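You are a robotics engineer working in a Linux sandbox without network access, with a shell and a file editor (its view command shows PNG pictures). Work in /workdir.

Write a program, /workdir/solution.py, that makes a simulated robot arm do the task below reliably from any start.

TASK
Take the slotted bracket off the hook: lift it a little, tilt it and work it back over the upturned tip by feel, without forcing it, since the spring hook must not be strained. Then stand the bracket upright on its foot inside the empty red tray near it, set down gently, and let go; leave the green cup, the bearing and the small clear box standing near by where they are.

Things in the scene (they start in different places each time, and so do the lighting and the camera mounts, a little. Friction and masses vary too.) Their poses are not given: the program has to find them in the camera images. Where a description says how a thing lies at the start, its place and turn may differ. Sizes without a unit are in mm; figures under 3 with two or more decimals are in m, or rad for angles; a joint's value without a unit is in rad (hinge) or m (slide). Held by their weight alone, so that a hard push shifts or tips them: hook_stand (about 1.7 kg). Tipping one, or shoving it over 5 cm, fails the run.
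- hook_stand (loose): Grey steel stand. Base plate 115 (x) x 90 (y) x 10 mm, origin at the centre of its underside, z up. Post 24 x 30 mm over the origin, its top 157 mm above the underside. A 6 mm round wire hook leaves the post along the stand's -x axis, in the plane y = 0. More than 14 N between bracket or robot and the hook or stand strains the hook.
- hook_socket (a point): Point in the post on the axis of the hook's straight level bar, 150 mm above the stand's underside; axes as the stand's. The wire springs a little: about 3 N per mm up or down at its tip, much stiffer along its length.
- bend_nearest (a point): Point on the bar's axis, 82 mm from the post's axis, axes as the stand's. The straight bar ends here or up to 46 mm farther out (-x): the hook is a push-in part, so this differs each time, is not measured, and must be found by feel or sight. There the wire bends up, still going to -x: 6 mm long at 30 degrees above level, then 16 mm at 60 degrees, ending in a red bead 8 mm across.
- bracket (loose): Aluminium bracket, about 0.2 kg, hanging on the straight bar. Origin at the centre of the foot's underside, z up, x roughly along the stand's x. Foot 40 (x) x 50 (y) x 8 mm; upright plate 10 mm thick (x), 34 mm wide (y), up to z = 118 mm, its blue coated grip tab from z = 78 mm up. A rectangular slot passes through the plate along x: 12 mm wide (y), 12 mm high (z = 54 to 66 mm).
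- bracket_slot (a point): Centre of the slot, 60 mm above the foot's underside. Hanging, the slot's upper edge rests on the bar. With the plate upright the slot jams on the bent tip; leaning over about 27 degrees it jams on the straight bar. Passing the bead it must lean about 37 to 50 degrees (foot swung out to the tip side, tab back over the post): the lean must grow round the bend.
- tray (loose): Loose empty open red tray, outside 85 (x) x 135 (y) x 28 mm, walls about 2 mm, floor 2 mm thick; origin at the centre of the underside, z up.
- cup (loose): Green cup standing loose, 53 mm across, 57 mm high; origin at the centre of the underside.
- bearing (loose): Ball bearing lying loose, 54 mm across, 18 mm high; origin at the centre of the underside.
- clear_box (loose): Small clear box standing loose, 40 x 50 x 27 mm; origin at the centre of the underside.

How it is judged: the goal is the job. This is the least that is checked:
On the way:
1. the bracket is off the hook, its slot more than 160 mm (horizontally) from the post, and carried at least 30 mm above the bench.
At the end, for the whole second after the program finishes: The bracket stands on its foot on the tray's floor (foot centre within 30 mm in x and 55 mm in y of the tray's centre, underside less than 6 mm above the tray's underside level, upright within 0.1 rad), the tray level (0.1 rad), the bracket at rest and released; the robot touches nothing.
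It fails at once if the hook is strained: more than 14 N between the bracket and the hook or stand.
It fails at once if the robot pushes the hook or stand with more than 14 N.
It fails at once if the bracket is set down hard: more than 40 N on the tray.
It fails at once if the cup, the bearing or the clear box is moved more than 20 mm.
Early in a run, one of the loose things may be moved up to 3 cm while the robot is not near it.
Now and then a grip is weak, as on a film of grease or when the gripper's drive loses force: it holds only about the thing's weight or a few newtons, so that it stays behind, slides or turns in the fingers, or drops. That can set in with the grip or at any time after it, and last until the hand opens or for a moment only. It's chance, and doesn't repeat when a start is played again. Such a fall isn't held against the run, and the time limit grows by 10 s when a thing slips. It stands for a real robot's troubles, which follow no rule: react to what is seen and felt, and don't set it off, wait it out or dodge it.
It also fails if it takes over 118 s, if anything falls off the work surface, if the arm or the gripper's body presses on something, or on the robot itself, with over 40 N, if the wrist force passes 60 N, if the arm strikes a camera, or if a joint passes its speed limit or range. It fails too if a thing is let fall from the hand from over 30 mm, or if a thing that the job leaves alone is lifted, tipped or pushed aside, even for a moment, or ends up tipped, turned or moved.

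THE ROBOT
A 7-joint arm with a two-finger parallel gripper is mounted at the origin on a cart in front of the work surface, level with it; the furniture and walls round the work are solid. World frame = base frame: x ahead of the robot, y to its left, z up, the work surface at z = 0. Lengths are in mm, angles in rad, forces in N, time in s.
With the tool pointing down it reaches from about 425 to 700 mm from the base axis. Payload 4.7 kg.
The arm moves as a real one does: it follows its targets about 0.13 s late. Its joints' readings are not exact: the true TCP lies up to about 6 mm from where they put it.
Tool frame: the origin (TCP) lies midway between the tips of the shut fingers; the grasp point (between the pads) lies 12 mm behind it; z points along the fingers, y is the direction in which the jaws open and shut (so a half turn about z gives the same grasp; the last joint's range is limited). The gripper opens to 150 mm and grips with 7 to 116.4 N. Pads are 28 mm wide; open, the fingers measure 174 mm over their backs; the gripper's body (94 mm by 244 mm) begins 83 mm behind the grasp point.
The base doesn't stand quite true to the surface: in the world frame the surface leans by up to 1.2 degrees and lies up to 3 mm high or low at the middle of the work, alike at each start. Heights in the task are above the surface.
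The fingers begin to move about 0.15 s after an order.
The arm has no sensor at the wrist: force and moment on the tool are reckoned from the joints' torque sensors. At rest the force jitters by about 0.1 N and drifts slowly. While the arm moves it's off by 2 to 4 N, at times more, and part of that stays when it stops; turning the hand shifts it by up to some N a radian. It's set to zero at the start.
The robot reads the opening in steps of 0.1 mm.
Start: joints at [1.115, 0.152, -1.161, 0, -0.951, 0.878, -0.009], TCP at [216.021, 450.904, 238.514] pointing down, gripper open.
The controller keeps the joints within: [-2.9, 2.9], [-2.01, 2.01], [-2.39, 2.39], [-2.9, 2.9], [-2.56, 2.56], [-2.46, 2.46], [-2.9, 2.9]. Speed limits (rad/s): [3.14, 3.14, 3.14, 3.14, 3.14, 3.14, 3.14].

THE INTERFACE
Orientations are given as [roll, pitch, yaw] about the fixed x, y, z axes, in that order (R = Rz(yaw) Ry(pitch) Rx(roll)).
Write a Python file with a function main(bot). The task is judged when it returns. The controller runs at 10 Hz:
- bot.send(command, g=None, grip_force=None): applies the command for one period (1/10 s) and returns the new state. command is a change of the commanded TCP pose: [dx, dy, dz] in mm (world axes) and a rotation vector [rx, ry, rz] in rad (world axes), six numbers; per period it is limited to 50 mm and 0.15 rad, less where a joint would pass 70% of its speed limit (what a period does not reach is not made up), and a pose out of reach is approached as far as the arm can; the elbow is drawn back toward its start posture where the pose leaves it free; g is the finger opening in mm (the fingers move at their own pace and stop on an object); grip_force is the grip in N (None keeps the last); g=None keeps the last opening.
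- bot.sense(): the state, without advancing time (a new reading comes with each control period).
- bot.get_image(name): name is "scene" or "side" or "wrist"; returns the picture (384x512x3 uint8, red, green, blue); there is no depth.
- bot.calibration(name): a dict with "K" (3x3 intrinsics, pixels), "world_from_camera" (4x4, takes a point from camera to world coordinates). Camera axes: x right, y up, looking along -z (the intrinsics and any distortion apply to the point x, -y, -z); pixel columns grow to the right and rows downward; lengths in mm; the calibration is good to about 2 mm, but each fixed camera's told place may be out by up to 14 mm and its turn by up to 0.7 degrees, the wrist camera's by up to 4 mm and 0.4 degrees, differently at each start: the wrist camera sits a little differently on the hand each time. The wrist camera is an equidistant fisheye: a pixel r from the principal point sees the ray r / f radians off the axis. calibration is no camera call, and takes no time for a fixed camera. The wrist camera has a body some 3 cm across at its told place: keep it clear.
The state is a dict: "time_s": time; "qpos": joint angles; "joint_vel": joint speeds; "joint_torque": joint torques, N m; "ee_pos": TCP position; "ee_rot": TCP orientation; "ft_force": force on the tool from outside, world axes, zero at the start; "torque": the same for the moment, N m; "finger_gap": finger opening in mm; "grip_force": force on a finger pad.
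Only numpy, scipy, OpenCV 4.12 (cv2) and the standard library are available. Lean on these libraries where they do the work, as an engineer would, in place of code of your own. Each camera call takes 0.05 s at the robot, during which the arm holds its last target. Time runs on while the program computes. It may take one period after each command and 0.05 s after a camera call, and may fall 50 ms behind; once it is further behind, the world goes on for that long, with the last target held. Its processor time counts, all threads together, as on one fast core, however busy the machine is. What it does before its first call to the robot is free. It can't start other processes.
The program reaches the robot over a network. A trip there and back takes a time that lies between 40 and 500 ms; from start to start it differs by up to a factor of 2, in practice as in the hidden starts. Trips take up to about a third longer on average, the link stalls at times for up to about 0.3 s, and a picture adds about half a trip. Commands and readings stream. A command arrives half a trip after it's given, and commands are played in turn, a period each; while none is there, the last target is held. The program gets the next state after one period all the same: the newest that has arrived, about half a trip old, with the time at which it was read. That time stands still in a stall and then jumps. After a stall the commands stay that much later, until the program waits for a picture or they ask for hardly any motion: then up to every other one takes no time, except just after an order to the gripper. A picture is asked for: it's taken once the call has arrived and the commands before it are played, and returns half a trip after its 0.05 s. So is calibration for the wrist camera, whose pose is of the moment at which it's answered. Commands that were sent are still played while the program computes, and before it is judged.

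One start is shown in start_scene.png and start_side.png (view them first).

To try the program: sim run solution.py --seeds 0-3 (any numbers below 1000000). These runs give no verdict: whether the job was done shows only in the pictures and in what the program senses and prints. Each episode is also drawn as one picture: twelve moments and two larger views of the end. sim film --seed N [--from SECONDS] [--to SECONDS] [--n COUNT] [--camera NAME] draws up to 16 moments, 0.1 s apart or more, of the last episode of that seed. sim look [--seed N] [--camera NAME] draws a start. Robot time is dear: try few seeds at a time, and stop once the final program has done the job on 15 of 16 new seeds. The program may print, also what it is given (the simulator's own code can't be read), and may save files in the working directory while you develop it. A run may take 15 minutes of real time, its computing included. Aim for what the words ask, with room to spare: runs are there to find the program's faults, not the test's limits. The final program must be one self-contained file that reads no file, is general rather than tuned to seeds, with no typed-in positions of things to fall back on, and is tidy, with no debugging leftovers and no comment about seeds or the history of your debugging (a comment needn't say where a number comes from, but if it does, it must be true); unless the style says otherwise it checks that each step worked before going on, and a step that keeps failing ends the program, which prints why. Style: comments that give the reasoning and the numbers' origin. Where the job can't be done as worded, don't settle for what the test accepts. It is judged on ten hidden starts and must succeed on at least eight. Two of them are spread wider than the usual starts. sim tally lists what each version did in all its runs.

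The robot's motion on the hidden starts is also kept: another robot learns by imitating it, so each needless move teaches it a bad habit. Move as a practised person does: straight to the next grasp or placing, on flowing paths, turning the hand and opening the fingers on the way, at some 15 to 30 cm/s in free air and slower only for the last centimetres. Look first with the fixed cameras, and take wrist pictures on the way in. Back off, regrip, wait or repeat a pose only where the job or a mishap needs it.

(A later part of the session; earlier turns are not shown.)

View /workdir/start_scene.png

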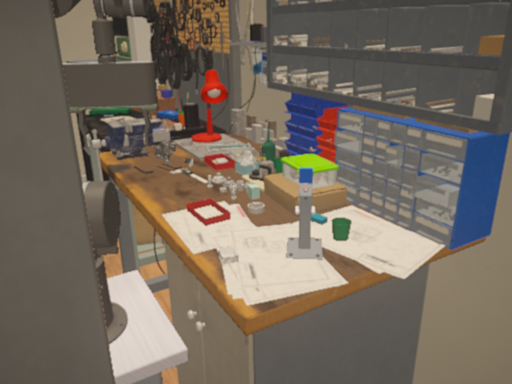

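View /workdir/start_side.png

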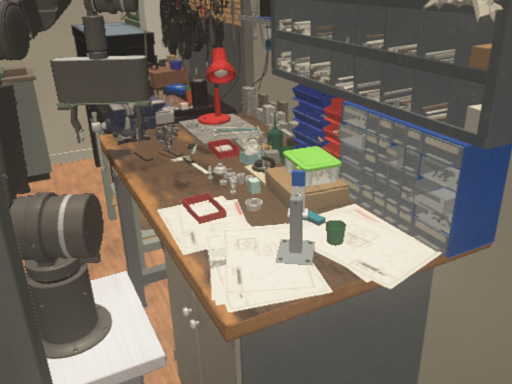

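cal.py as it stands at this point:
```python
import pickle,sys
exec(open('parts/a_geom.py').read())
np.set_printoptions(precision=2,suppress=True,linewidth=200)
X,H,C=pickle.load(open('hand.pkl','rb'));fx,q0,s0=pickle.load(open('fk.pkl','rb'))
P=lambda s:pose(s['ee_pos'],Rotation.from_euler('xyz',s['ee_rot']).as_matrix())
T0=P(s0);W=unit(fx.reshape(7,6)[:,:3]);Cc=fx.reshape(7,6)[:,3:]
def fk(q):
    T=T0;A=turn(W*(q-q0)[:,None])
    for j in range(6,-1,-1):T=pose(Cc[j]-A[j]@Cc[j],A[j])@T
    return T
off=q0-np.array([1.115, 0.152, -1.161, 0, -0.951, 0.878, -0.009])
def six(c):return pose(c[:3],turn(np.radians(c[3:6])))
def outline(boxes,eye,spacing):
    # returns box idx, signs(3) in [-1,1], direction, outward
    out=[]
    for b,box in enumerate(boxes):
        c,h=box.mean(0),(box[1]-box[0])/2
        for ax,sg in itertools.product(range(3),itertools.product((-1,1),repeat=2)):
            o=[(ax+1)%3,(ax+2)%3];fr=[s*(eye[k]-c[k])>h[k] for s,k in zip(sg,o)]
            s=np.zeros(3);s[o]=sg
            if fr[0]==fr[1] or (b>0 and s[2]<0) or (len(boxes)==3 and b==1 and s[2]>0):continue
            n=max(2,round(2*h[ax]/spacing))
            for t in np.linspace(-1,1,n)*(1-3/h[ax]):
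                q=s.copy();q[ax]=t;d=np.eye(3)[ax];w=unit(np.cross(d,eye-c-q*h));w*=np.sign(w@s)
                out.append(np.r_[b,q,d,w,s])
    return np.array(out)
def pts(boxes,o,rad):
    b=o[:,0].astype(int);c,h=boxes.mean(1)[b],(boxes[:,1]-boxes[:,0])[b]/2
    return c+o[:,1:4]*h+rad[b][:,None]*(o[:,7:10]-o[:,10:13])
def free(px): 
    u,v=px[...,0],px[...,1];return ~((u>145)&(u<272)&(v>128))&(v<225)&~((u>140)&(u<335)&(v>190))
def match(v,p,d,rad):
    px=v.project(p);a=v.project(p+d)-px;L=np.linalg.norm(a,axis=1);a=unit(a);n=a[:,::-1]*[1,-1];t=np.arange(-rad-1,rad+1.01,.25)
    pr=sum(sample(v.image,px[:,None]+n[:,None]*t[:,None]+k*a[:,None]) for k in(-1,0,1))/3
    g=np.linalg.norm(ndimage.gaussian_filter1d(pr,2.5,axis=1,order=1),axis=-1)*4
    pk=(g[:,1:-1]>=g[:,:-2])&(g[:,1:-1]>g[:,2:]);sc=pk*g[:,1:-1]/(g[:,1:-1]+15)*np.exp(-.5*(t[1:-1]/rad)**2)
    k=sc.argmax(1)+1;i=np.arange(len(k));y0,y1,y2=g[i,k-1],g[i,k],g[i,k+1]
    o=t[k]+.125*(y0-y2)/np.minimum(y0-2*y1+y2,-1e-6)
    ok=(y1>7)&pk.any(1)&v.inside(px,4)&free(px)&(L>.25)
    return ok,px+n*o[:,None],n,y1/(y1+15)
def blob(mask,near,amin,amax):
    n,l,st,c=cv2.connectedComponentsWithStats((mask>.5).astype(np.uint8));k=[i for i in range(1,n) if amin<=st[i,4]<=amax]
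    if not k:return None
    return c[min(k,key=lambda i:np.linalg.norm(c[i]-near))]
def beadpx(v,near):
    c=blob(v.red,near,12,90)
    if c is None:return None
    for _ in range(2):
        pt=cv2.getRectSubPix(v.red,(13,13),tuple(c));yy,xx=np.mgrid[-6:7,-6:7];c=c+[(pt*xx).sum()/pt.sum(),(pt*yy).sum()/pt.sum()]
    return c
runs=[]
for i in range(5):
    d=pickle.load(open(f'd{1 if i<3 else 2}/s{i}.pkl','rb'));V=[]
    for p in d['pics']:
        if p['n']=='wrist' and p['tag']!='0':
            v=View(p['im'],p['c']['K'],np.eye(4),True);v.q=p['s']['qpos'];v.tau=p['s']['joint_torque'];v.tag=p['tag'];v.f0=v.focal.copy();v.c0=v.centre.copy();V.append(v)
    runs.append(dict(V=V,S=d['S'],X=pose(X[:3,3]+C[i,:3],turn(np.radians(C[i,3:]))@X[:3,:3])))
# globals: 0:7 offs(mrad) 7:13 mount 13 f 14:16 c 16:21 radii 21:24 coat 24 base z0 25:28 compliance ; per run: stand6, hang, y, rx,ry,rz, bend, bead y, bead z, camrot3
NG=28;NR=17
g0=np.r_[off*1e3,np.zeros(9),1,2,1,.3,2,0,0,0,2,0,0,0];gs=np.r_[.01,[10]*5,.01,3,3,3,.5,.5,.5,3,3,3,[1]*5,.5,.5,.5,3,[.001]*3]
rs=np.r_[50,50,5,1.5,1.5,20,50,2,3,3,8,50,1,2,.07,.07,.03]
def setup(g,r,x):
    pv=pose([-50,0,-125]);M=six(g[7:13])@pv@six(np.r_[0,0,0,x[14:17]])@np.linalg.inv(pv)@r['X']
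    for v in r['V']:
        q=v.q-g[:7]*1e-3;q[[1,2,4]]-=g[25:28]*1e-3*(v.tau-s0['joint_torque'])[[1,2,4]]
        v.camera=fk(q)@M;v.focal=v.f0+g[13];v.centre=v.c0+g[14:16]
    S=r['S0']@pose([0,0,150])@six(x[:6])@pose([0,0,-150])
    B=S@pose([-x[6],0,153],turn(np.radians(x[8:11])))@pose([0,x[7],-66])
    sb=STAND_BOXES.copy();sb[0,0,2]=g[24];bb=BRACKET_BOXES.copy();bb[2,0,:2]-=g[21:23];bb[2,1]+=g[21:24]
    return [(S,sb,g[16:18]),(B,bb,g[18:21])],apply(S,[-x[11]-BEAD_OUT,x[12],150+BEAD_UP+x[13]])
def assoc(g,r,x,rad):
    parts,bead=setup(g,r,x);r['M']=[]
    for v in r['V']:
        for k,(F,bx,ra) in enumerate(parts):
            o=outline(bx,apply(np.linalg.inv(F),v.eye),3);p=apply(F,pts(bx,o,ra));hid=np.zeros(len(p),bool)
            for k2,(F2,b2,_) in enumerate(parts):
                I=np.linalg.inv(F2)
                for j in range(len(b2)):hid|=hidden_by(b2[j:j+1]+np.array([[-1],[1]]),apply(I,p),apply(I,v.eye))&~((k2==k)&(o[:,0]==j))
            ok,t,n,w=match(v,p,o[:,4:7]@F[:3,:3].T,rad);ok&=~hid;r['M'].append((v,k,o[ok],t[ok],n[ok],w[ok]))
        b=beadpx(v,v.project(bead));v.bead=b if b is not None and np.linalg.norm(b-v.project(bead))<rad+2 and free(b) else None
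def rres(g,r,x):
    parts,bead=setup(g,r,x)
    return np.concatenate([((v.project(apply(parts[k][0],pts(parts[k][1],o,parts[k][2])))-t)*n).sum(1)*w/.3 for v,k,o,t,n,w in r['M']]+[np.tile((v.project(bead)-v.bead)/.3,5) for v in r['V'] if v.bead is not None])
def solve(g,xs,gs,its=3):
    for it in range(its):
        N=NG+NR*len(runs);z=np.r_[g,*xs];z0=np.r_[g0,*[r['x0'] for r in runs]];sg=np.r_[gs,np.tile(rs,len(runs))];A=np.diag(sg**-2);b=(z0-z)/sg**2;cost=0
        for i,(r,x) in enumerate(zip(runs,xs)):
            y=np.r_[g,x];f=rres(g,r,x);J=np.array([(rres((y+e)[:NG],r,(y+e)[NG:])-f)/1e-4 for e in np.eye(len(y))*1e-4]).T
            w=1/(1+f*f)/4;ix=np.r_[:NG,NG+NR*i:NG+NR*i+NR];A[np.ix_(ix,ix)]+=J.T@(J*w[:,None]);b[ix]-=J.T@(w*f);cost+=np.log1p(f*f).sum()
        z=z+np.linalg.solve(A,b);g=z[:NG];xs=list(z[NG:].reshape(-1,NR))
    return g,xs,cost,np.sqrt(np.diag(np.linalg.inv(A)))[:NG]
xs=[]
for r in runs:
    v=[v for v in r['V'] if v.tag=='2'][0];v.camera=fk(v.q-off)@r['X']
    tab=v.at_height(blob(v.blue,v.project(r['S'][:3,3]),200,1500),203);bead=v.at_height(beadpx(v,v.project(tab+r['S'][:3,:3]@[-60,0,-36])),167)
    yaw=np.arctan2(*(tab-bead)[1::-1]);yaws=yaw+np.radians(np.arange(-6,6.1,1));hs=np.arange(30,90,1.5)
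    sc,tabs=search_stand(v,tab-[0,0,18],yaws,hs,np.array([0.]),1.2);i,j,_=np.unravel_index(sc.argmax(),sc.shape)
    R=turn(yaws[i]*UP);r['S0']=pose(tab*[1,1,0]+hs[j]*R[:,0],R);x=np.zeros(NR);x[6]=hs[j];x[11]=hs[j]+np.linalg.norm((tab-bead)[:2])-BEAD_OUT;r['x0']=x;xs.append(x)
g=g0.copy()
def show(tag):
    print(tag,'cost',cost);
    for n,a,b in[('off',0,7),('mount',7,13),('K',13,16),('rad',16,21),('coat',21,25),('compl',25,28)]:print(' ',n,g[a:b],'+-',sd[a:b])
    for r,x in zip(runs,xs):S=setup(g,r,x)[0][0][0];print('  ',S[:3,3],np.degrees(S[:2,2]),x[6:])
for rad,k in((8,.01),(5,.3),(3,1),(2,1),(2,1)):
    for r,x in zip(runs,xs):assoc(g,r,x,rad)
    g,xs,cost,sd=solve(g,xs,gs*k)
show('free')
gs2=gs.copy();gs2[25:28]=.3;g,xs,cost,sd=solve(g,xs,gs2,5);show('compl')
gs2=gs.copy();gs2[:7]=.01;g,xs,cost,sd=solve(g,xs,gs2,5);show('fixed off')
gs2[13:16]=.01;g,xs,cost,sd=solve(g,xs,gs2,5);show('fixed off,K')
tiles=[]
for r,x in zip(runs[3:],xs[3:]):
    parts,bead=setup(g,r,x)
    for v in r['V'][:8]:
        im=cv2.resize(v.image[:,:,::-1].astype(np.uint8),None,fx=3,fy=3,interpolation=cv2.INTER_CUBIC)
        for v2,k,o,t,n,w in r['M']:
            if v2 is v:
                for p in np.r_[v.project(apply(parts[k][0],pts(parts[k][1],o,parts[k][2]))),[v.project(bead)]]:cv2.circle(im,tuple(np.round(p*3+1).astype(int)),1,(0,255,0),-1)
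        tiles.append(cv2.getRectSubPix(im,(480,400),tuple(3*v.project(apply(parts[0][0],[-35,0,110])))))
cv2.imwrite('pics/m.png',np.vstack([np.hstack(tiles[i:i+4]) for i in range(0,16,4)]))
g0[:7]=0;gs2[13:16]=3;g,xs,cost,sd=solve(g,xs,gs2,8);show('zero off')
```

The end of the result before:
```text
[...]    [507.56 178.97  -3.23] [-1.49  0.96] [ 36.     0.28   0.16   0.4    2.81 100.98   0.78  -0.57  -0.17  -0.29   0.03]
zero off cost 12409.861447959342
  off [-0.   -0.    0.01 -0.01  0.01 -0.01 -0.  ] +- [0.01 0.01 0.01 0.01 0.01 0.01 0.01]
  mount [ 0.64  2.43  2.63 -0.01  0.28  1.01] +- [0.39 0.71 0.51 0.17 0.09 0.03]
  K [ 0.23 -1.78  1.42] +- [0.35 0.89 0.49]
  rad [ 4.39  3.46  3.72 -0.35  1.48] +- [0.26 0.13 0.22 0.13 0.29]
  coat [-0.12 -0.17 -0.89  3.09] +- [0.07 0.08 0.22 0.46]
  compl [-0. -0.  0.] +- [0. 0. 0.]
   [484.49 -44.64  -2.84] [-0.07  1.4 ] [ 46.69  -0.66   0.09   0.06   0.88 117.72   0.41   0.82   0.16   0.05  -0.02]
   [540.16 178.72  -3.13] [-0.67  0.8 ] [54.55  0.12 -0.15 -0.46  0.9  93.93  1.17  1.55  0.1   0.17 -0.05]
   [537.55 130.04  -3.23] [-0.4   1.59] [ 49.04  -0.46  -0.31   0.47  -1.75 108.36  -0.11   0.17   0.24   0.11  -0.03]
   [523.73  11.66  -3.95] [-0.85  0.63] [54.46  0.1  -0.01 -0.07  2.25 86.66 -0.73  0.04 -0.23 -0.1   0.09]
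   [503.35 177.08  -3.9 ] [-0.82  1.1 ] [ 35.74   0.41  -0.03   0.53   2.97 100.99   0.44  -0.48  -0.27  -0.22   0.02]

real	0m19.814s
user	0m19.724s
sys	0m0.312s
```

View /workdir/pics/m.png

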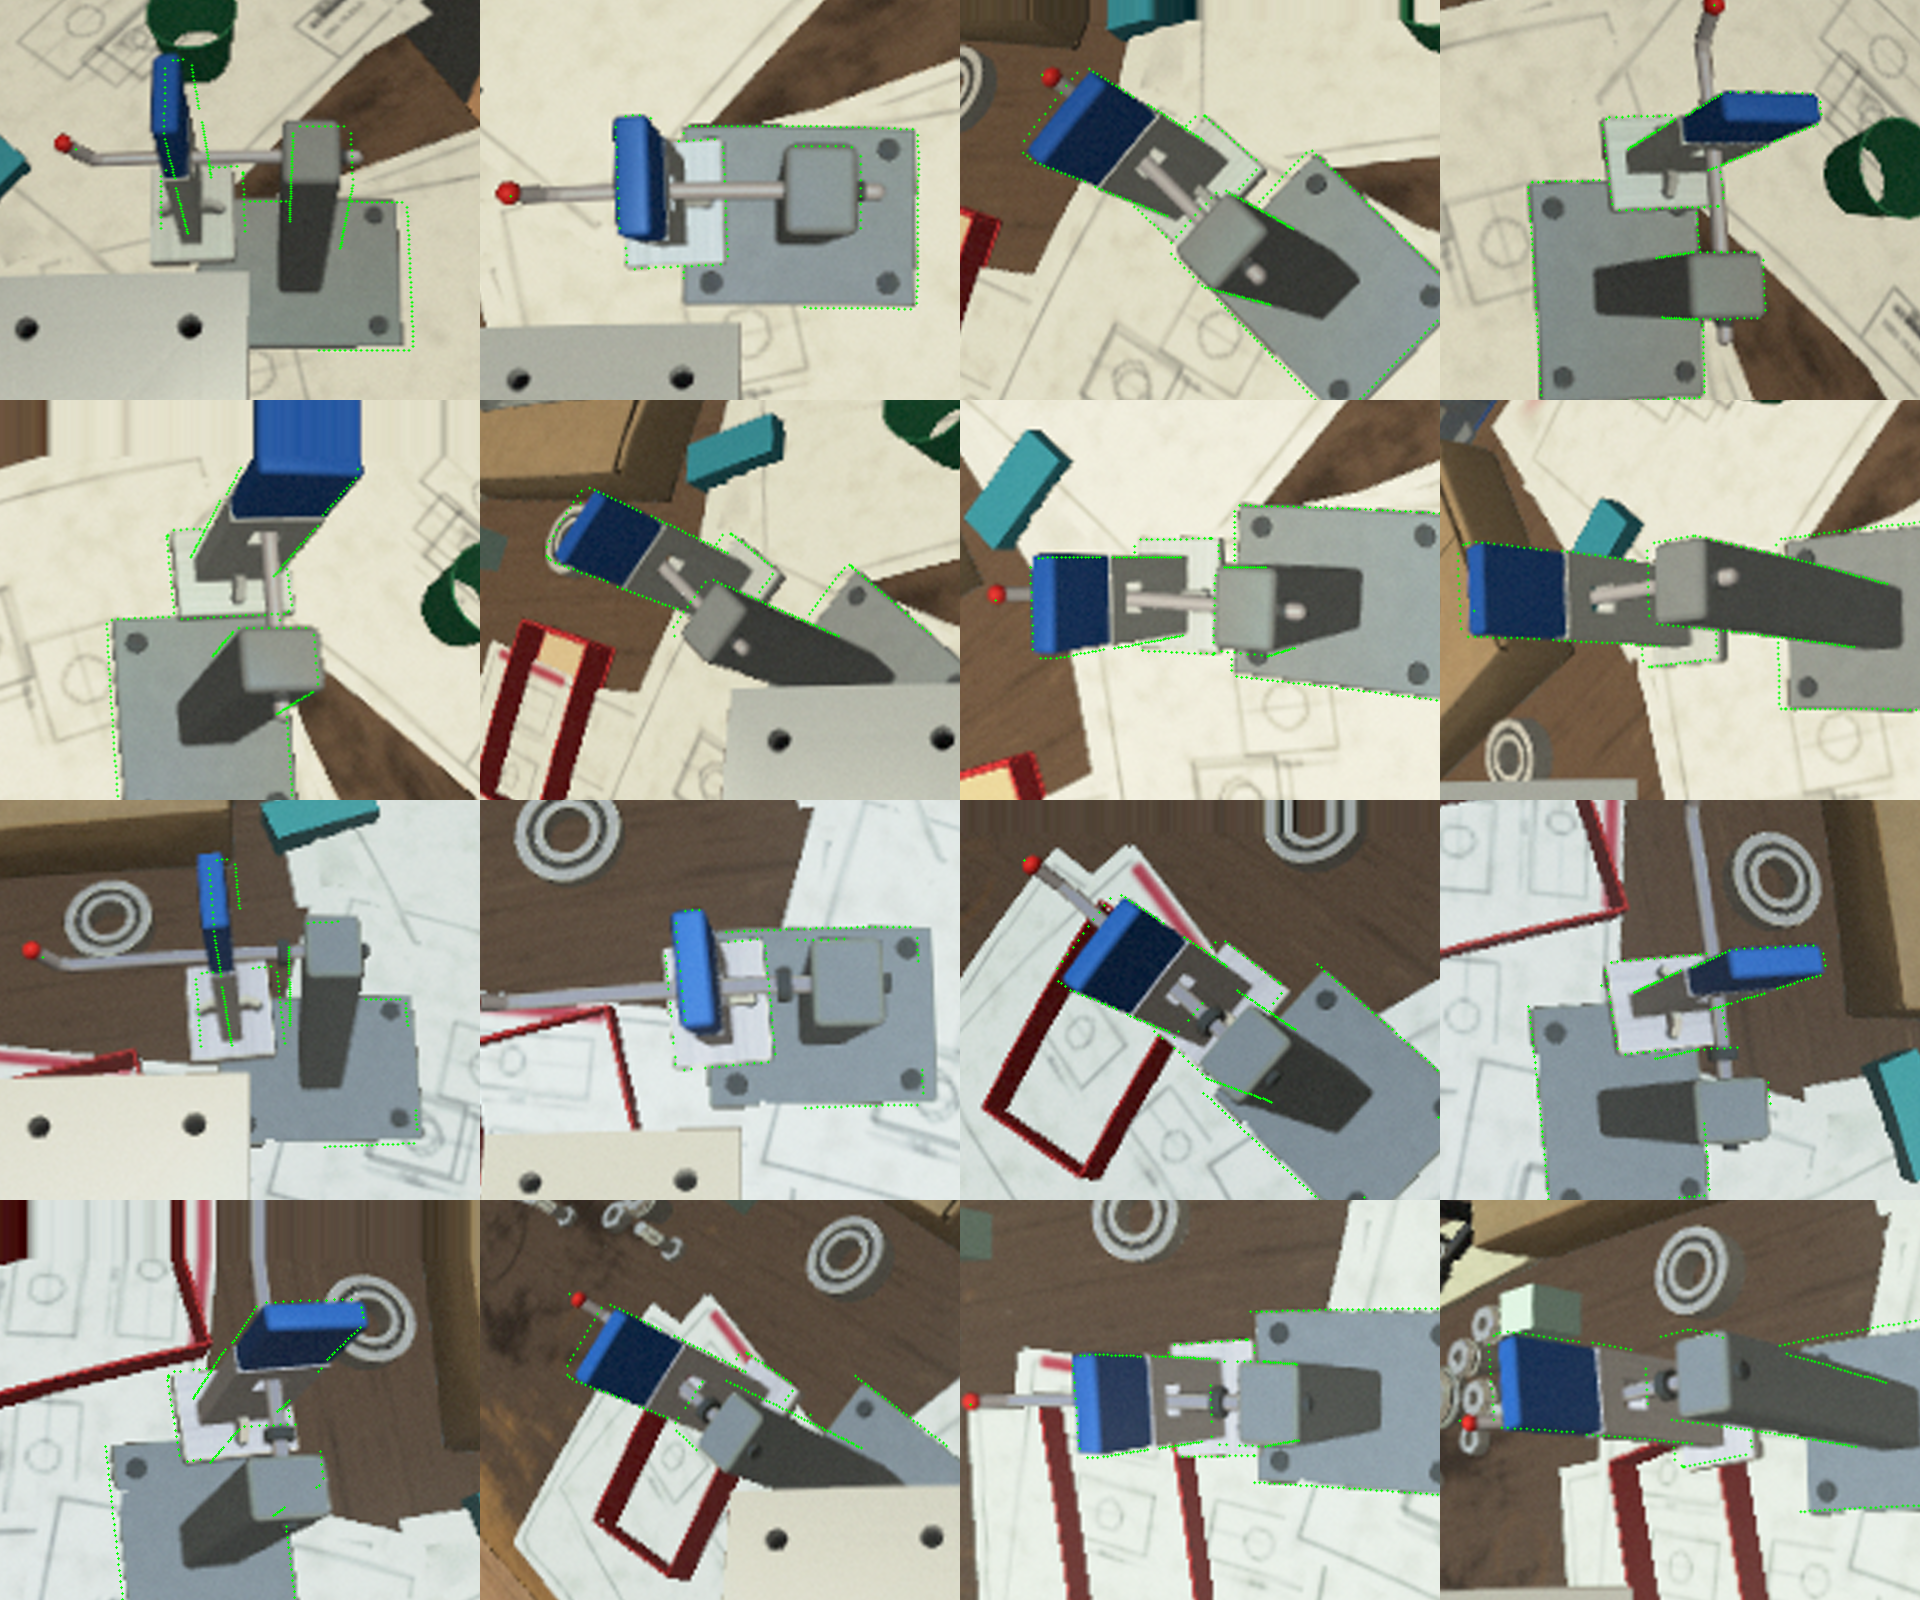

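```bash
cd /workdir; python3 - <<'E'
import pickle,numpy as np
np.set_printoptions(precision=2,suppress=True,linewidth=200)
d=pickle.load(open('d2/s3.pkl','rb'))
for T,s in d['log']:
    if np.linalg.norm(s['ft_force'])>13:print(s['time_s'],s['ee_pos'],s['ft_force'],s['qpos'])
print([(p['tag'],p['s']['time_s']) for p in d['pics']])
s=open('cal.py').read()
s=s[:s.index("for rad,k in((8")]
s=s.replace("NG=28","NG=28+14+42").replace("2,0,0,0];gs","2,0,0,0,np.zeros(56)];gs").replace("[.001]*3]","[.001]*59]").replace("off*1e3,","np.zeros(7),").replace("v.q-off","v.q")
s=s.replace("def fk(q):\n    T=T0;A=turn(W*(q-q0)[:,None])","def fk(q,e=np.zeros(42)):\n    e=e.reshape(7,6);Cc=C0+e[:,:3];T=T0;A=turn(unit(W+e[:,3:]*1e-3)*(q-q0)[:,None])")
s=s.replace("Cc=fx.reshape(7,6)[:,3:]","C0=fx.reshape(7,6)[:,3:].copy();C0[3]+=W[3]*400;C0[6]-=W[6]*500")
s=s.replace("q=v.q-g[:7]*1e-3;","q=v.q-(g[:7]+g[28:35]*(v.q-[.3,.1,-1.2,0,-.95,.85,.6])+g[35:42]*v.dir)*1e-3;").replace("fk(q)@M","fk(q,g[42:])@M")
s=s.replace("v.tag=p['tag'];","v.tag=p['tag'];v.dir=play(d,p);")
s=s.replace("runs=[]","""def play(d,p):
    Q=[s['qpos'] for _,s in d['log'] if s['time_s']<p['s']['time_s']]+[p['s']['qpos']];b=np.zeros(7)
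    for a,c in zip(Q,Q[1:]):b=np.clip(b+(c-a)/.002,-1,1)
    return b
runs=[]""")
s=s.replace("('compl',25,28)]","('compl',25,28),('gain',28,35),('play',35,42)]")
s+='''
full=gs.copy();full[25:28]=.3;full[28:35]=10;full[35:42]=1;full[42:]=np.tile([1,1,1,2,2,2],7)
for rad,k in((8,.01),(5,.3),(4,1),(3,1),(2,1),(2,1)):
    for r,x in zip(runs,xs):assoc(g,r,x,rad)
    g,xs,cost,sd=solve(g,xs,full*k,2)
show('full');print(g[42:].reshape(7,6))
pickle.dump((g,xs),open('cal.pkl','wb'))
def per():
  for r,x in zip(runs,xs):
    parts,bead=setup(g,r,x);out=[]
    for v in r['V']:
        M=[m for m in r['M'] if m[0] is v];e=np.concatenate([((v.project(apply(parts[k][0],pts(parts[k][1],o,parts[k][2])))-t)*n).sum(1) for _,k,o,t,n,w in M]);n=np.vstack([m[4] for m in M]);ok=abs(e)<1.5
        out.append(np.linalg.norm(np.linalg.lstsq(n[ok],e[ok])[0]))
    print('   shift px',np.array(out))
per()
for name,sl in(('base',[]),('gain',[(28,35)]),('play',[(35,42)]),('geom',[(42,84)]),('gain+play',[(28,42)]),('compl+play',[(25,28),(35,42)])):
    gs2=gs.copy()
    for a,b in sl:gs2[a:b]=full[a:b]
    g,xs,cost,sd=solve(g,xs,gs2,4);show(name);per()
'''
open('cal2.py','w').write(s)
E
time OMP_NUM_THREADS=1 python3 cal2.py
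```

```text
36.2333 [617.33 195.67 246.37] [  2.73  -5.88 -17.96] [ 0.41  1.13 -0.02 -0.27 -0.02  2.27  1.49]
36.325 [621.77 195.92 242.48] [  6.65  -2.71 -32.69] [ 0.41  1.14 -0.01 -0.27  0.    2.28  1.49]
36.4417 [624.61 196.23 243.31] [ 10.11   0.81 -27.81] [ 0.41  1.15 -0.01 -0.28  0.01  2.28  1.48]
36.55 [624.86 195.9  243.26] [  9.46   1.   -29.25] [ 0.41  1.15 -0.01 -0.28  0.01  2.28  1.48]
37.1917 [624.83 196.05 243.34] [  9.72   1.62 -29.14] [ 0.41  1.15 -0.01 -0.28  0.01  2.28  1.48]
37.3 [624.83 196.03 243.31] [  9.85   1.52 -28.89] [ 0.41  1.15 -0.01 -0.28  0.01  2.28  1.48]
37.375 [624.68 195.99 243.41] [ 14.89   2.13 -28.08] [ 0.41  1.15 -0.01 -0.28  0.01  2.28  1.48]
[('0', 0.2333), ('0', 0.5667), ('0', 0.9083), ('1', 4.7333), ('2', 7.2083), ('c0', 10.1667), ('c1', 13.1), ('c2', 16.075), ('c3', 19.0833), ('c4', 22.025), ('c5', 24.9833), ('c6', 27.9583), ('c7', 30.8917), ('c8', 33.8917), ('c9', 36.9), ('c10', 39.8583), ('c11', 42.8083), ('c12', 45.7333), ('c13', 48.7583)]
full cost 6210.858456617532
  off [-0.    2.32 -1.86 -2.01  2.08 -4.32 -0.  ] +- [0.01 3.58 3.38 1.74 6.4  6.26 0.01]
  mount [-0.72 -0.21  0.81  0.05 -0.14  0.87] +- [1.01 1.02 0.88 0.19 0.14 0.07]
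  K [-0.39  1.04 -0.45] +- [0.43 0.92 0.58]
  rad [ 3.46  3.15  3.16 -0.1   2.12] +- [0.26 0.11 0.23 0.11 0.24]
  coat [-0.12 -0.01 -0.34  3.87] +- [0.06 0.07 0.19 0.48]
  compl [-0.01 -0.11  0.13] +- [0.02 0.02 0.04]
  gain [-1.72 -3.55 -4.96 -2.96 -1.76 -3.11 -1.3 ] +- [1.25 2.06 1.85 1.5  2.03 1.57 0.35]
  play [ 0.02  0.37  1.62  0.04 -0.06  0.5  -0.23] +- [0.08 0.24 0.21 0.07 0.1  0.1  0.27]
   [483.06 -43.33  -1.65] [-0.53  0.28] [ 47.81  -0.25  -0.12  -0.07   0.55 120.31   0.06  -0.36   0.02  -0.    -0.  ]
   [539.52 180.22  -3.47] [-0.61  0.37] [54.88 -0.05 -0.05 -0.39  0.56 97.17  0.03  0.26  0.01 -0.04  0.02]
   [536.44 132.3   -2.61] [-0.57  0.32] [ 50.29  -0.34  -0.36  -0.04  -1.66 110.66  -0.37  -0.49  -0.01   0.02  -0.03]
   [520.24  12.29  -2.07] [-0.58  0.42] [54.39  0.01 -0.01 -0.19  1.68 86.81 -0.11  0.18  0.    0.07 -0.01]
   [499.57 177.56  -3.08] [-0.48  0.77] [ 35.81   0.09   0.14   0.15   3.   101.08   0.19   0.5   -0.02  -0.05   0.02]
[[-0.5  -0.54 -0.    0.21 -1.61 -0.  ]
 [ 0.23  0.46 -0.86 -0.04 -0.08 -1.05]
 [-0.07 -0.13  0.85 -0.09 -0.18  0.91]
 [-0.28  0.08  0.2  -0.7   0.44 -0.32]
 [ 0.18  0.37  0.06  0.48  0.97  1.66]
 [-0.13 -0.27  0.36  0.1   0.2   0.42]
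 [ 0.52 -0.03 -0.01 -1.84  0.36  0.02]]
   shift px [0.04 0.09 0.16 0.23 0.09]
   shift px [0.13 0.13 0.14 0.23 0.05]
   shift px [0.17 0.16 0.28 0.11 0.17]
   shift px [0.12 0.1  0.08 0.04 0.08 0.11 0.12 0.12 0.07 0.06 0.1  0.1  0.11 0.02 0.13 0.09]
   shift px [0.05 0.04 0.19 0.23 0.17 0.22 0.17 0.07 0.15 0.09 0.19 0.13 0.2  0.2  0.38 0.39]
base cost 7227.656295880294
  off [-0.    2.79  4.16 -2.18  5.9   1.84 -0.  ] +- [0.01 0.77 0.66 0.08 1.18 1.1  0.01]
  mount [ 0.7  -0.52 -0.    0.28  0.16  0.88] +- [0.35 0.64 0.43 0.15 0.09 0.03]
  K [0.04 1.44 1.08] +- [0.3  0.81 0.44]
  rad [4.03 3.49 3.81 0.12 2.07] +- [0.23 0.1  0.22 0.11 0.25]
  coat [-0.09 -0.16 -0.79  5.09] +- [0.06 0.07 0.19 0.41]
  compl [-0. -0.  0.] +- [0. 0. 0.]
  gain [-0.  0. -0. -0.  0.  0. -0.] +- [0. 0. 0. 0. 0. 0. 0.]
  play [-0. -0.  0.  0.  0.  0. -0.] +- [0. 0. 0. 0. 0. 0. 0.]
   [481.03 -42.74  -1.12] [-0.41  0.5 ] [ 47.37  -0.1   -0.16  -0.01   0.61 119.32   0.23  -0.29   0.08  -0.01  -0.01]
   [536.17 179.39  -2.57] [-0.41  0.55] [54.24  0.08 -0.12 -0.35  0.57 95.88  0.38  0.07  0.03  0.1  -0.02]
   [534.11 131.74  -2.06] [-0.5   0.55] [ 49.81  -0.24  -0.35   0.01  -1.67 109.56  -0.33  -0.6    0.04   0.01  -0.04]
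   [518.75  12.82  -1.57] [-0.62  0.52] [54.05  0.1   0.05 -0.17  1.78 86.26 -0.04 -0.27 -0.06  0.    0.04]
   [498.24 176.89  -2.79] [-0.48  0.98] [ 35.69   0.29   0.09   0.25   2.94 100.58   0.32   0.14  -0.09  -0.11   0.02]
   shift px [0.08 0.05 0.23 0.23 0.1 ]
   shift px [0.33 0.1  0.05 0.18 0.11]
   shift px [0.11 0.1  0.31 0.18 0.19]
   shift px [0.17 0.13 0.2  0.1  0.48 0.2  0.25 0.2  0.24 0.23 0.27 0.09 0.54 0.47 0.1  0.27]
   shift px [0.17 0.16 0.06 0.13 0.25 0.26 0.32 0.07 0.38 0.16 0.02 0.24 0.27 0.44 0.2  0.57]
gain cost 6987.30712461099
  off [-0.    2.95  0.53 -2.12 10.14  6.19 -0.  ] +- [0.01 1.   1.07 0.1  4.14 4.   0.01]
  mount [-0.1  -0.19  0.1   0.16  0.06  0.88] +- [0.38 0.67 0.56 0.16 0.09 0.03]
  K [-0.32  0.81  0.38] +- [0.32 0.85 0.47]
  rad [ 3.93  3.23  3.57 -0.13  1.99] +- [0.24 0.11 0.22 0.11 0.25]
  coat [-0.08 -0.09 -0.46  3.48] +- [0.06 0.07 0.2  0.46]
  compl [-0. -0.  0.] +- [0. 0. 0.]
  gain [-2.08 -1.81 -4.46 -2.94 -2.19 -2.03 -0.28] +- [0.66 0.94 0.68 0.63 0.8  0.71 0.22]
  play [-0. -0.  0. -0.  0.  0. -0.] +- [0. 0. 0. 0. 0. 0. 0.]
   [482.63 -43.34  -0.56] [-0.56  0.55] [ 47.5   -0.06  -0.17   0.06   0.64 119.87   0.19  -0.2    0.09  -0.    -0.01]
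   [538.54 180.14  -2.03] [-0.66  0.5 ] [54.49  0.07 -0.08 -0.3   0.6  96.64  0.3   0.22  0.01  0.06 -0.01]
   [536.   132.    -1.47] [-0.69  0.56] [ 50.    -0.19  -0.35   0.06  -1.67 110.11  -0.26  -0.38   0.06   0.04  -0.04]
   [520.73  12.56  -1.16] [-0.8   0.54] [54.31  0.08  0.07 -0.09  1.88 86.62 -0.12  0.13 -0.06  0.    0.04]
   [500.17 177.48  -2.46] [-0.68  0.98] [ 35.87   0.26   0.11   0.35   3.07 101.05   0.29   0.39  -0.1   -0.1    0.02]
   shift px [0.11 0.04 0.22 0.34 0.07]
   shift px [0.27 0.23 0.06 0.07 0.01]
   shift px [0.12 0.06 0.27 0.25 0.19]
   shift px [0.21 0.14 0.26 0.16 0.18 0.28 0.27 0.14 0.08 0.23 0.22 0.07 0.59 0.33 0.1  0.18]
   shift px [0.12 0.17 0.14 0.11 0.09 0.21 0.43 0.12 0.26 0.08 0.04 0.3  0.24 0.36 0.4  0.48]
play cost 6708.286916870655
  off [-0.    3.94  4.47 -1.38  3.19 -1.77 -0.  ] +- [0.01 0.8  0.71 0.1  1.27 1.21 0.01]
  mount [ 0.79 -0.41  0.22  0.21  0.13  0.84] +- [0.35 0.66 0.43 0.16 0.09 0.03]
  K [0.07 1.43 1.16] +- [0.3  0.83 0.44]
  rad [4.17 3.53 4.08 0.18 2.15] +- [0.22 0.1  0.22 0.1  0.24]
  coat [-0.1  -0.14 -0.91  5.09] +- [0.06 0.07 0.19 0.41]
  compl [-0. -0.  0.] +- [0. 0. 0.]
  gain [-0.  0. -0. -0. -0.  0. -0.] +- [0. 0. 0. 0. 0. 0. 0.]
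  play [ 0.01  0.24  0.52  0.1   0.19  0.67 -0.69] +- [0.05 0.15 0.09 0.04 0.04 0.05 0.18]
   [481.3  -42.85  -0.5 ] [-0.5   0.47] [ 47.36  -0.16  -0.12  -0.03   0.57 119.1    0.23  -0.23   0.05   0.01  -0.01]
   [537.16 179.59  -2.25] [-0.54  0.47] [54.34  0.03 -0.08 -0.37  0.61 96.22  0.23 -0.11 -0.01  0.01  0.01]
   [534.63 131.88  -1.46] [-0.62  0.46] [ 49.87  -0.29  -0.38  -0.04  -1.64 109.57  -0.31  -0.71  -0.02   0.01  -0.03]
   [518.55  12.33  -0.94] [-0.64  0.56] [54.05  0.04  0.01 -0.2   1.71 86.2  -0.08 -0.36 -0.    0.04  0.02]
   [498.06 176.15  -2.1 ] [-0.56  1.02] [ 35.77   0.29   0.07   0.28   2.91 100.57   0.45  -0.13  -0.01  -0.08   0.02]
   shift px [0.06 0.02 0.16 0.25 0.1 ]
   shift px [0.19 0.07 0.09 0.37 0.07]
   shift px [0.13 0.14 0.35 0.23 0.18]
   shift px [0.2  0.02 0.09 0.15 0.14 0.15 0.16 0.11 0.25 0.13 0.17 0.09 0.26 0.32 0.03 0.3 ]
   shift px [0.18 0.17 0.18 0.21 0.1  0.33 0.24 0.1  0.33 0.08 0.07 0.21 0.19 0.34 0.05 0.49]
geom cost 6695.312262470037
  off [-0.    1.8  -0.56  0.06 -3.97 -8.63 -0.  ] +- [0.01 3.47 3.28 1.69 6.03 5.98 0.01]
  mount [-0.01 -0.07  1.08  0.11  0.08  0.76] +- [0.96 0.99 0.8  0.17 0.14 0.06]
  K [-0.19  1.88  0.45] +- [0.3  0.86 0.48]
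  rad [ 3.68  3.19  3.54 -0.16  1.98] +- [0.24 0.11 0.22 0.11 0.25]
  coat [-0.08 -0.07 -0.48  3.83] +- [0.06 0.07 0.19 0.45]
  compl [-0. -0.  0.] +- [0. 0. 0.]
  gain [-0.  0. -0. -0.  0. -0. -0.] +- [0. 0. 0. 0. 0. 0. 0.]
  play [-0. -0.  0.  0.  0.  0. -0.] +- [0. 0. 0. 0. 0. 0. 0.]
   [484.19 -43.65  -2.14] [-0.43  0.37] [ 47.57  -0.12  -0.14   0.05   0.64 120.05   0.13  -0.22   0.08  -0.02  -0.  ]
   [539.6  180.33  -3.24] [-0.43  0.36] [54.64  0.03 -0.07 -0.35  0.56 96.98  0.22 -0.13 -0.01  0.06 -0.01]
   [537.45 132.07  -2.58] [-0.48  0.41] [ 50.04  -0.3   -0.29   0.03  -1.72 110.26  -0.42  -0.63   0.06   0.01  -0.03]
   [521.65  12.43  -2.66] [-0.61  0.38] [54.38  0.07  0.04 -0.13  1.77 86.78 -0.07  0.22 -0.05  0.03  0.03]
   [500.87 177.45  -3.47] [-0.51  0.86] [ 35.94   0.27   0.11   0.34   3.05 101.32   0.41   0.34  -0.08  -0.07   0.01]
   shift px [0.09 0.02 0.25 0.31 0.08]
   shift px [0.18 0.14 0.03 0.04 0.03]
   shift px [0.16 0.17 0.22 0.16 0.11]
   shift px [0.3  0.06 0.19 0.12 0.23 0.22 0.18 0.18 0.09 0.16 0.27 0.11 0.35 0.31 0.13 0.18]
   shift px [0.14 0.11 0.07 0.1  0.07 0.23 0.36 0.06 0.22 0.06 0.04 0.3  0.17 0.35 0.52 0.39]
gain+play cost 6423.275755862579
  off [-0.    3.46  1.48 -1.55  4.63  1.13 -0.  ] +- [0.01 1.04 1.14 0.12 4.47 4.24 0.01]
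  mount [-0.08  0.02  0.4   0.04 -0.02  0.85] +- [0.37 0.68 0.56 0.17 0.09 0.03]
  K [-0.48  0.54  0.19] +- [0.34 0.87 0.47]
  rad [ 4.    3.26  3.65 -0.06  2.07] +- [0.23 0.1  0.22 0.11 0.25]
  coat [-0.12 -0.06 -0.51  3.37] +- [0.06 0.07 0.19 0.46]
  compl [-0. -0.  0.] +- [0. 0. 0.]
  gain [-1.38 -3.04 -5.69 -3.22 -5.05 -3.81 -0.66] +- [0.68 0.96 0.7  0.71 0.9  0.72 0.23]
  play [ 0.06  0.21  0.58  0.08  0.26  0.74 -0.64] +- [0.05 0.16 0.09 0.04 0.04 0.06 0.19]
   [483.21 -43.15  -0.49] [-0.66  0.47] [ 47.56  -0.12  -0.13   0.03   0.55 119.84   0.15  -0.15   0.03   0.02  -0.  ]
   [539.89 180.43  -2.29] [-0.79  0.44] [54.66  0.02 -0.06 -0.33  0.6  96.99  0.16  0.09 -0.01 -0.01  0.01]
   [536.81 132.21  -1.69] [-0.79  0.47] [ 50.17  -0.25  -0.38   0.02  -1.63 110.38  -0.22  -0.44   0.01   0.05  -0.04]
   [520.84  12.31  -0.9 ] [-0.82  0.56] [54.31 -0.    0.01 -0.13  1.77 86.61 -0.2   0.05 -0.01  0.03  0.01]
   [500.25 176.96  -2.04] [-0.74  1.01] [ 35.94   0.23   0.09   0.36   2.97 100.97   0.31   0.36  -0.02  -0.08   0.03]
   shift px [0.08 0.06 0.14 0.31 0.08]
   shift px [0.17 0.18 0.16 0.21 0.03]
   shift px [0.1  0.09 0.31 0.19 0.15]
   shift px [0.21 0.05 0.13 0.14 0.15 0.18 0.14 0.03 0.12 0.1  0.13 0.12 0.22 0.12 0.26 0.3 ]
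   shift px [0.17 0.11 0.22 0.2  0.11 0.31 0.32 0.16 0.21 0.18 0.09 0.24 0.17 0.23 0.31 0.49]
compl+play cost 6458.048948368814
  off [-0.    1.76  0.82 -1.5   7.96  2.6  -0.  ] +- [0.01 0.88 0.9  0.12 1.51 1.45 0.01]
  mount [ 0.65 -0.46  0.05  0.2   0.14  0.86] +- [0.36 0.66 0.43 0.16 0.09 0.03]
  K [-0.18  1.42  1.14] +- [0.29 0.83 0.45]
  rad [4.14 3.41 3.75 0.14 2.23] +- [0.22 0.1  0.22 0.1  0.24]
  coat [-0.1  -0.09 -0.64  4.42] +- [0.06 0.07 0.19 0.43]
  compl [-0.05 -0.11  0.09] +- [0.01 0.01 0.03]
  gain [ 0.  0. -0. -0.  0.  0. -0.] +- [0. 0. 0. 0. 0. 0. 0.]
  play [ 0.03  0.74  1.67  0.09 -0.1   0.66 -0.65] +- [0.05 0.17 0.16 0.04 0.08 0.05 0.19]
   [481.73 -42.97  -0.9 ] [-0.52  0.48] [ 47.53  -0.2   -0.16  -0.03   0.6  119.44   0.21  -0.21   0.04   0.01  -0.01]
   [537.82 179.62  -2.67] [-0.57  0.48] [54.47 -0.01 -0.08 -0.35  0.58 96.45  0.17  0.1  -0.01 -0.01  0.02]
   [535.16 131.82  -1.77] [-0.62  0.48] [ 49.93  -0.31  -0.35  -0.03  -1.62 109.71  -0.37  -0.61  -0.02  -0.02  -0.04]
   [518.97  12.39  -1.46] [-0.61  0.55] [54.12  0.04 -0.01 -0.2   1.58 86.32 -0.12 -0.1   0.    0.07  0.01]
   [498.44 176.22  -2.65] [-0.53  1.07] [ 35.79   0.27   0.05   0.3    2.92 100.63   0.42   0.28  -0.01  -0.05   0.02]
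   shift px [0.04 0.06 0.17 0.15 0.08]
   shift px [0.16 0.03 0.16 0.36 0.08]
   shift px [0.21 0.21 0.32 0.16 0.17]
   shift px [0.12 0.1  0.01 0.11 0.14 0.15 0.26 0.04 0.22 0.3  0.1  0.06 0.19 0.03 0.32 0.25]
   shift px [0.07 0.17 0.07 0.22 0.11 0.28 0.14 0.15 0.27 0.15 0.2  0.23 0.19 0.21 0.36 0.42]

real	0m36.839s
user	0m36.668s
sys	0m0.360s
```

```bash
cd /workdir; python3 - <<'E'
s=open('cal2.py').read()
s=s[:s.index("full=gs.copy()")]+'''
g,xs=pickle.load(open('cal.pkl','rb'))
gs[13:16]=.001;gs[28:35]=4;gs[1:6]=5;gs[21:24]=.01
for _ in range(2):
    for r,x in zip(runs,xs):assoc(g,r,x,2)
    g,xs,cost,sd=solve(g,xs,gs,5)
show('final')
np.set_printoptions(precision=4)
# zero-pose axes
T=np.eye(4)
for j in range(7):
    print(T[:3,:3]@W[j],apply(T,C0[j]));A=turn(-W[j]*q0[j]);T=T@pose(C0[j]-A@C0[j],A)
print(fk(np.zeros(7)));print(fk(np.array([1.115, 0.152, -1.161, 0, -0.951, 0.878, -0.009])));print(X,H)
'''
open('cal3.py','w').write(s)
E
OMP_NUM_THREADS=1 python3 cal3.py
cat > path.py <<'E'
import numpy as np
from scipy.interpolate import PchipInterpolator as Pc
c=lambda a:np.array([np.cos(np.radians(a)),np.sin(np.radians(a))])
kn=np.array([[-60,0],[0,0],6*c(30),6*c(30)+16*c(60),6*c(30)+56*c(60)]);ks=[-60,0,6,22,62]
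w=lambda s:np.c_[np.interp(s,ks,kn[:,0]),np.interp(s,ks,kn[:,1])]
Wp=w(np.arange(-60,22.01,.1));r=np.full(len(Wp),3.);r[-1]=4
def clr(p,th):
    a=(Wp-p)@c(th);b=(Wp-p)@c(th+90)
    return (np.hypot(np.maximum(abs(a)-5,0),np.maximum(6-abs(b),0))-r).min()
for s in range(-12,34,2):
    b=max((round(clr(w(s)[0]+o*c(t+90),t),2),-abs(o),t,o) for t in range(0,50) for o in np.arange(-3,3,.1));print(s,b[0],b[2],(w(s)[0]+b[3]*c(b[2]+90)).round(1))
print()
tab=[]
for s,t in[(-16,0),(-9,4),(-4,10),(0,19),(3,29),(6,39),(10,46),(15,49),(21,49),(27,49)]:
    b=max((round(clr(w(s)[0]+o*c(t+90),t),2),-abs(o),o) for o in np.arange(-3,3,.05));p=(w(s)[0]+b[2]*c(t+90)).round(1);tab.append([*p,t]);print(s,t,b[0],p)
tab=np.array(tab);f=Pc(np.r_[0,np.cumsum(np.linalg.norm(np.diff(tab[:,:2],axis=0),axis=1))],tab);print(np.round([clr(p[:2],p[2]) for p in f(np.arange(0,f.x[-1],1))],1))
E
python3 path.py
```

```text
final cost 6921.871577388648
  off [-0.    3.16  0.24 -2.17  5.87  1.98 -0.  ] +- [0.01 0.93 0.9  0.1  2.85 2.78 0.01]
  mount [-0.54  0.44  0.17  0.01 -0.02  0.91] +- [0.13 0.12 0.32 0.04 0.04 0.02]
  K [-0.  0.  0.] +- [0. 0. 0.]
  rad [ 4.    3.19  4.03 -0.16  2.4 ] +- [0.21 0.1  0.21 0.11 0.12]
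  coat [-0.    0.   -0.    3.18] +- [0.01 0.01 0.01 0.45]
  compl [-0. -0.  0.] +- [0. 0. 0.]
  gain [-2.06 -2.17 -5.03 -3.33 -2.58 -1.49 -0.34] +- [0.62 0.81 0.62 0.55 0.68 0.63 0.2 ]
  play [-0. -0.  0. -0.  0.  0. -0.] +- [0. 0. 0. 0. 0. 0. 0.]
   [483.22 -43.33  -0.64] [-0.59  0.56] [ 47.49  -0.02  -0.12   0.06   0.71 119.97   0.17  -0.13   0.09  -0.    -0.01]
   [539.1  180.38  -2.04] [-0.69  0.5 ] [54.48  0.07 -0.06 -0.26  0.62 96.7   0.3   0.33  0.02  0.07 -0.01]
   [536.59 132.28  -1.49] [-0.73  0.58] [ 49.96  -0.07  -0.37   0.09  -1.61 110.16  -0.14  -0.3    0.05   0.04  -0.04]
   [521.34  12.61  -1.23] [-0.82  0.54] [54.34  0.08  0.14 -0.02  1.85 86.72 -0.15  0.2  -0.06 -0.    0.04]
   [500.76 177.53  -2.56] [-0.74  1.03] [ 35.94   0.34   0.11   0.44   3.04 101.18   0.31   0.46  -0.1   -0.11   0.03]
[-0. -0.  1.] [-0. -0. -0.]
[0. 1. 0.] [  0.    -0.   241.04]
[ 0. -1. -0.] [  0.    -0.   582.64]
[ 0. -0.  1.] [ -0.      10.14   786.3739]
[ 0. -1. -0.] [ -0.      -2.4138 954.97  ]
[0. 1. 0.] [   0.       -2.4138 1069.81  ]
[ 0. -0.  1.] [   0.       4.61  1172.047]
[[   1.     -0.      0.      0.  ]
 [   0.      1.     -0.      4.61]
 [  -0.      0.      1.   1431.86]
 [   0.      0.      0.      1.  ]]
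[[ -0.4321  -0.9018  -0.0002 215.9218]
 [ -0.9018   0.4321  -0.0004 450.9283]
 [  0.0004   0.      -1.     238.1938]
 [  0.       0.       0.       1.    ]]
[[  -0.0005   -0.9762   -0.2167  -69.2299]
 [  -1.        0.0004    0.0004  -16.9086]
 [  -0.0003    0.2167   -0.9762 -202.2027]
 [   0.        0.        0.        1.    ]] [[ -59.2648    5.7269 -122.0148]
 [ -59.2573   -9.2725 -121.9521]
 [ -45.6197    5.6816 -128.2268]
 [ -45.5537   -9.2897 -128.0243]
 [ -34.6618    6.5014 -141.4999]
 [ -34.6853  -10.2874 -141.5775]]
-12 3.0 0 [-12.   0.]
-10 3.0 0 [-10.   0.]
-8 3.0 0 [-8.  0.]
-6 2.82 2 [-6.  0.]
-4 2.48 6 [-4.   0.1]
-2 2.18 12 [-2.1  0.4]
0 1.99 19 [-0.3  0.9]
2 1.92 26 [1.3 1.8]
4 1.92 34 [3.  2.7]
6 1.99 41 [4.5 3.8]
8 2.18 48 [5.9 5. ]
10 2.04 49 [7.  6.6]
12 1.94 49 [8.2 8.2]
14 1.56 49 [ 9.  10.1]
16 1.43 49 [ 9.8 12. ]
18 1.54 49 [11.  13.6]
20 1.74 49 [12.  15.3]
22 1.94 49 [13.2 16.9]
24 1.98 49 [14.5 18.3]
26 2.0 47 [15.9 19.7]
28 2.02 49 [17.  21.3]
30 2.62 49 [18.3 22.8]
32 3.69 49 [19.6 24.3]

-16 0 3.0 [-16.  -0.]
-9 4 2.64 [-9. -0.]
-4 10 2.16 [-4.   0.1]
0 19 1.99 [-0.3  0.9]
3 29 1.92 [2.1 2.4]
6 39 1.85 [4.5 3.9]
10 46 1.81 [7.1 6.6]
15 49 1.45 [ 9.4 11.1]
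21 49 1.86 [12.7 16. ]
27 49 2.0 [16.4 20.6]
[3.  3.  2.9 2.9 2.8 2.8 2.7 2.6 2.5 2.4 2.3 2.2 2.1 2.  2.  2.  1.9 1.9
 1.9 1.9 1.8 1.9 1.8 1.8 1.8 1.8 1.8 1.6 1.6 1.6 1.4 1.3 1.4 1.5 1.6 1.7
 1.8 1.9 1.9 2.  2.  2.  2. ]
```

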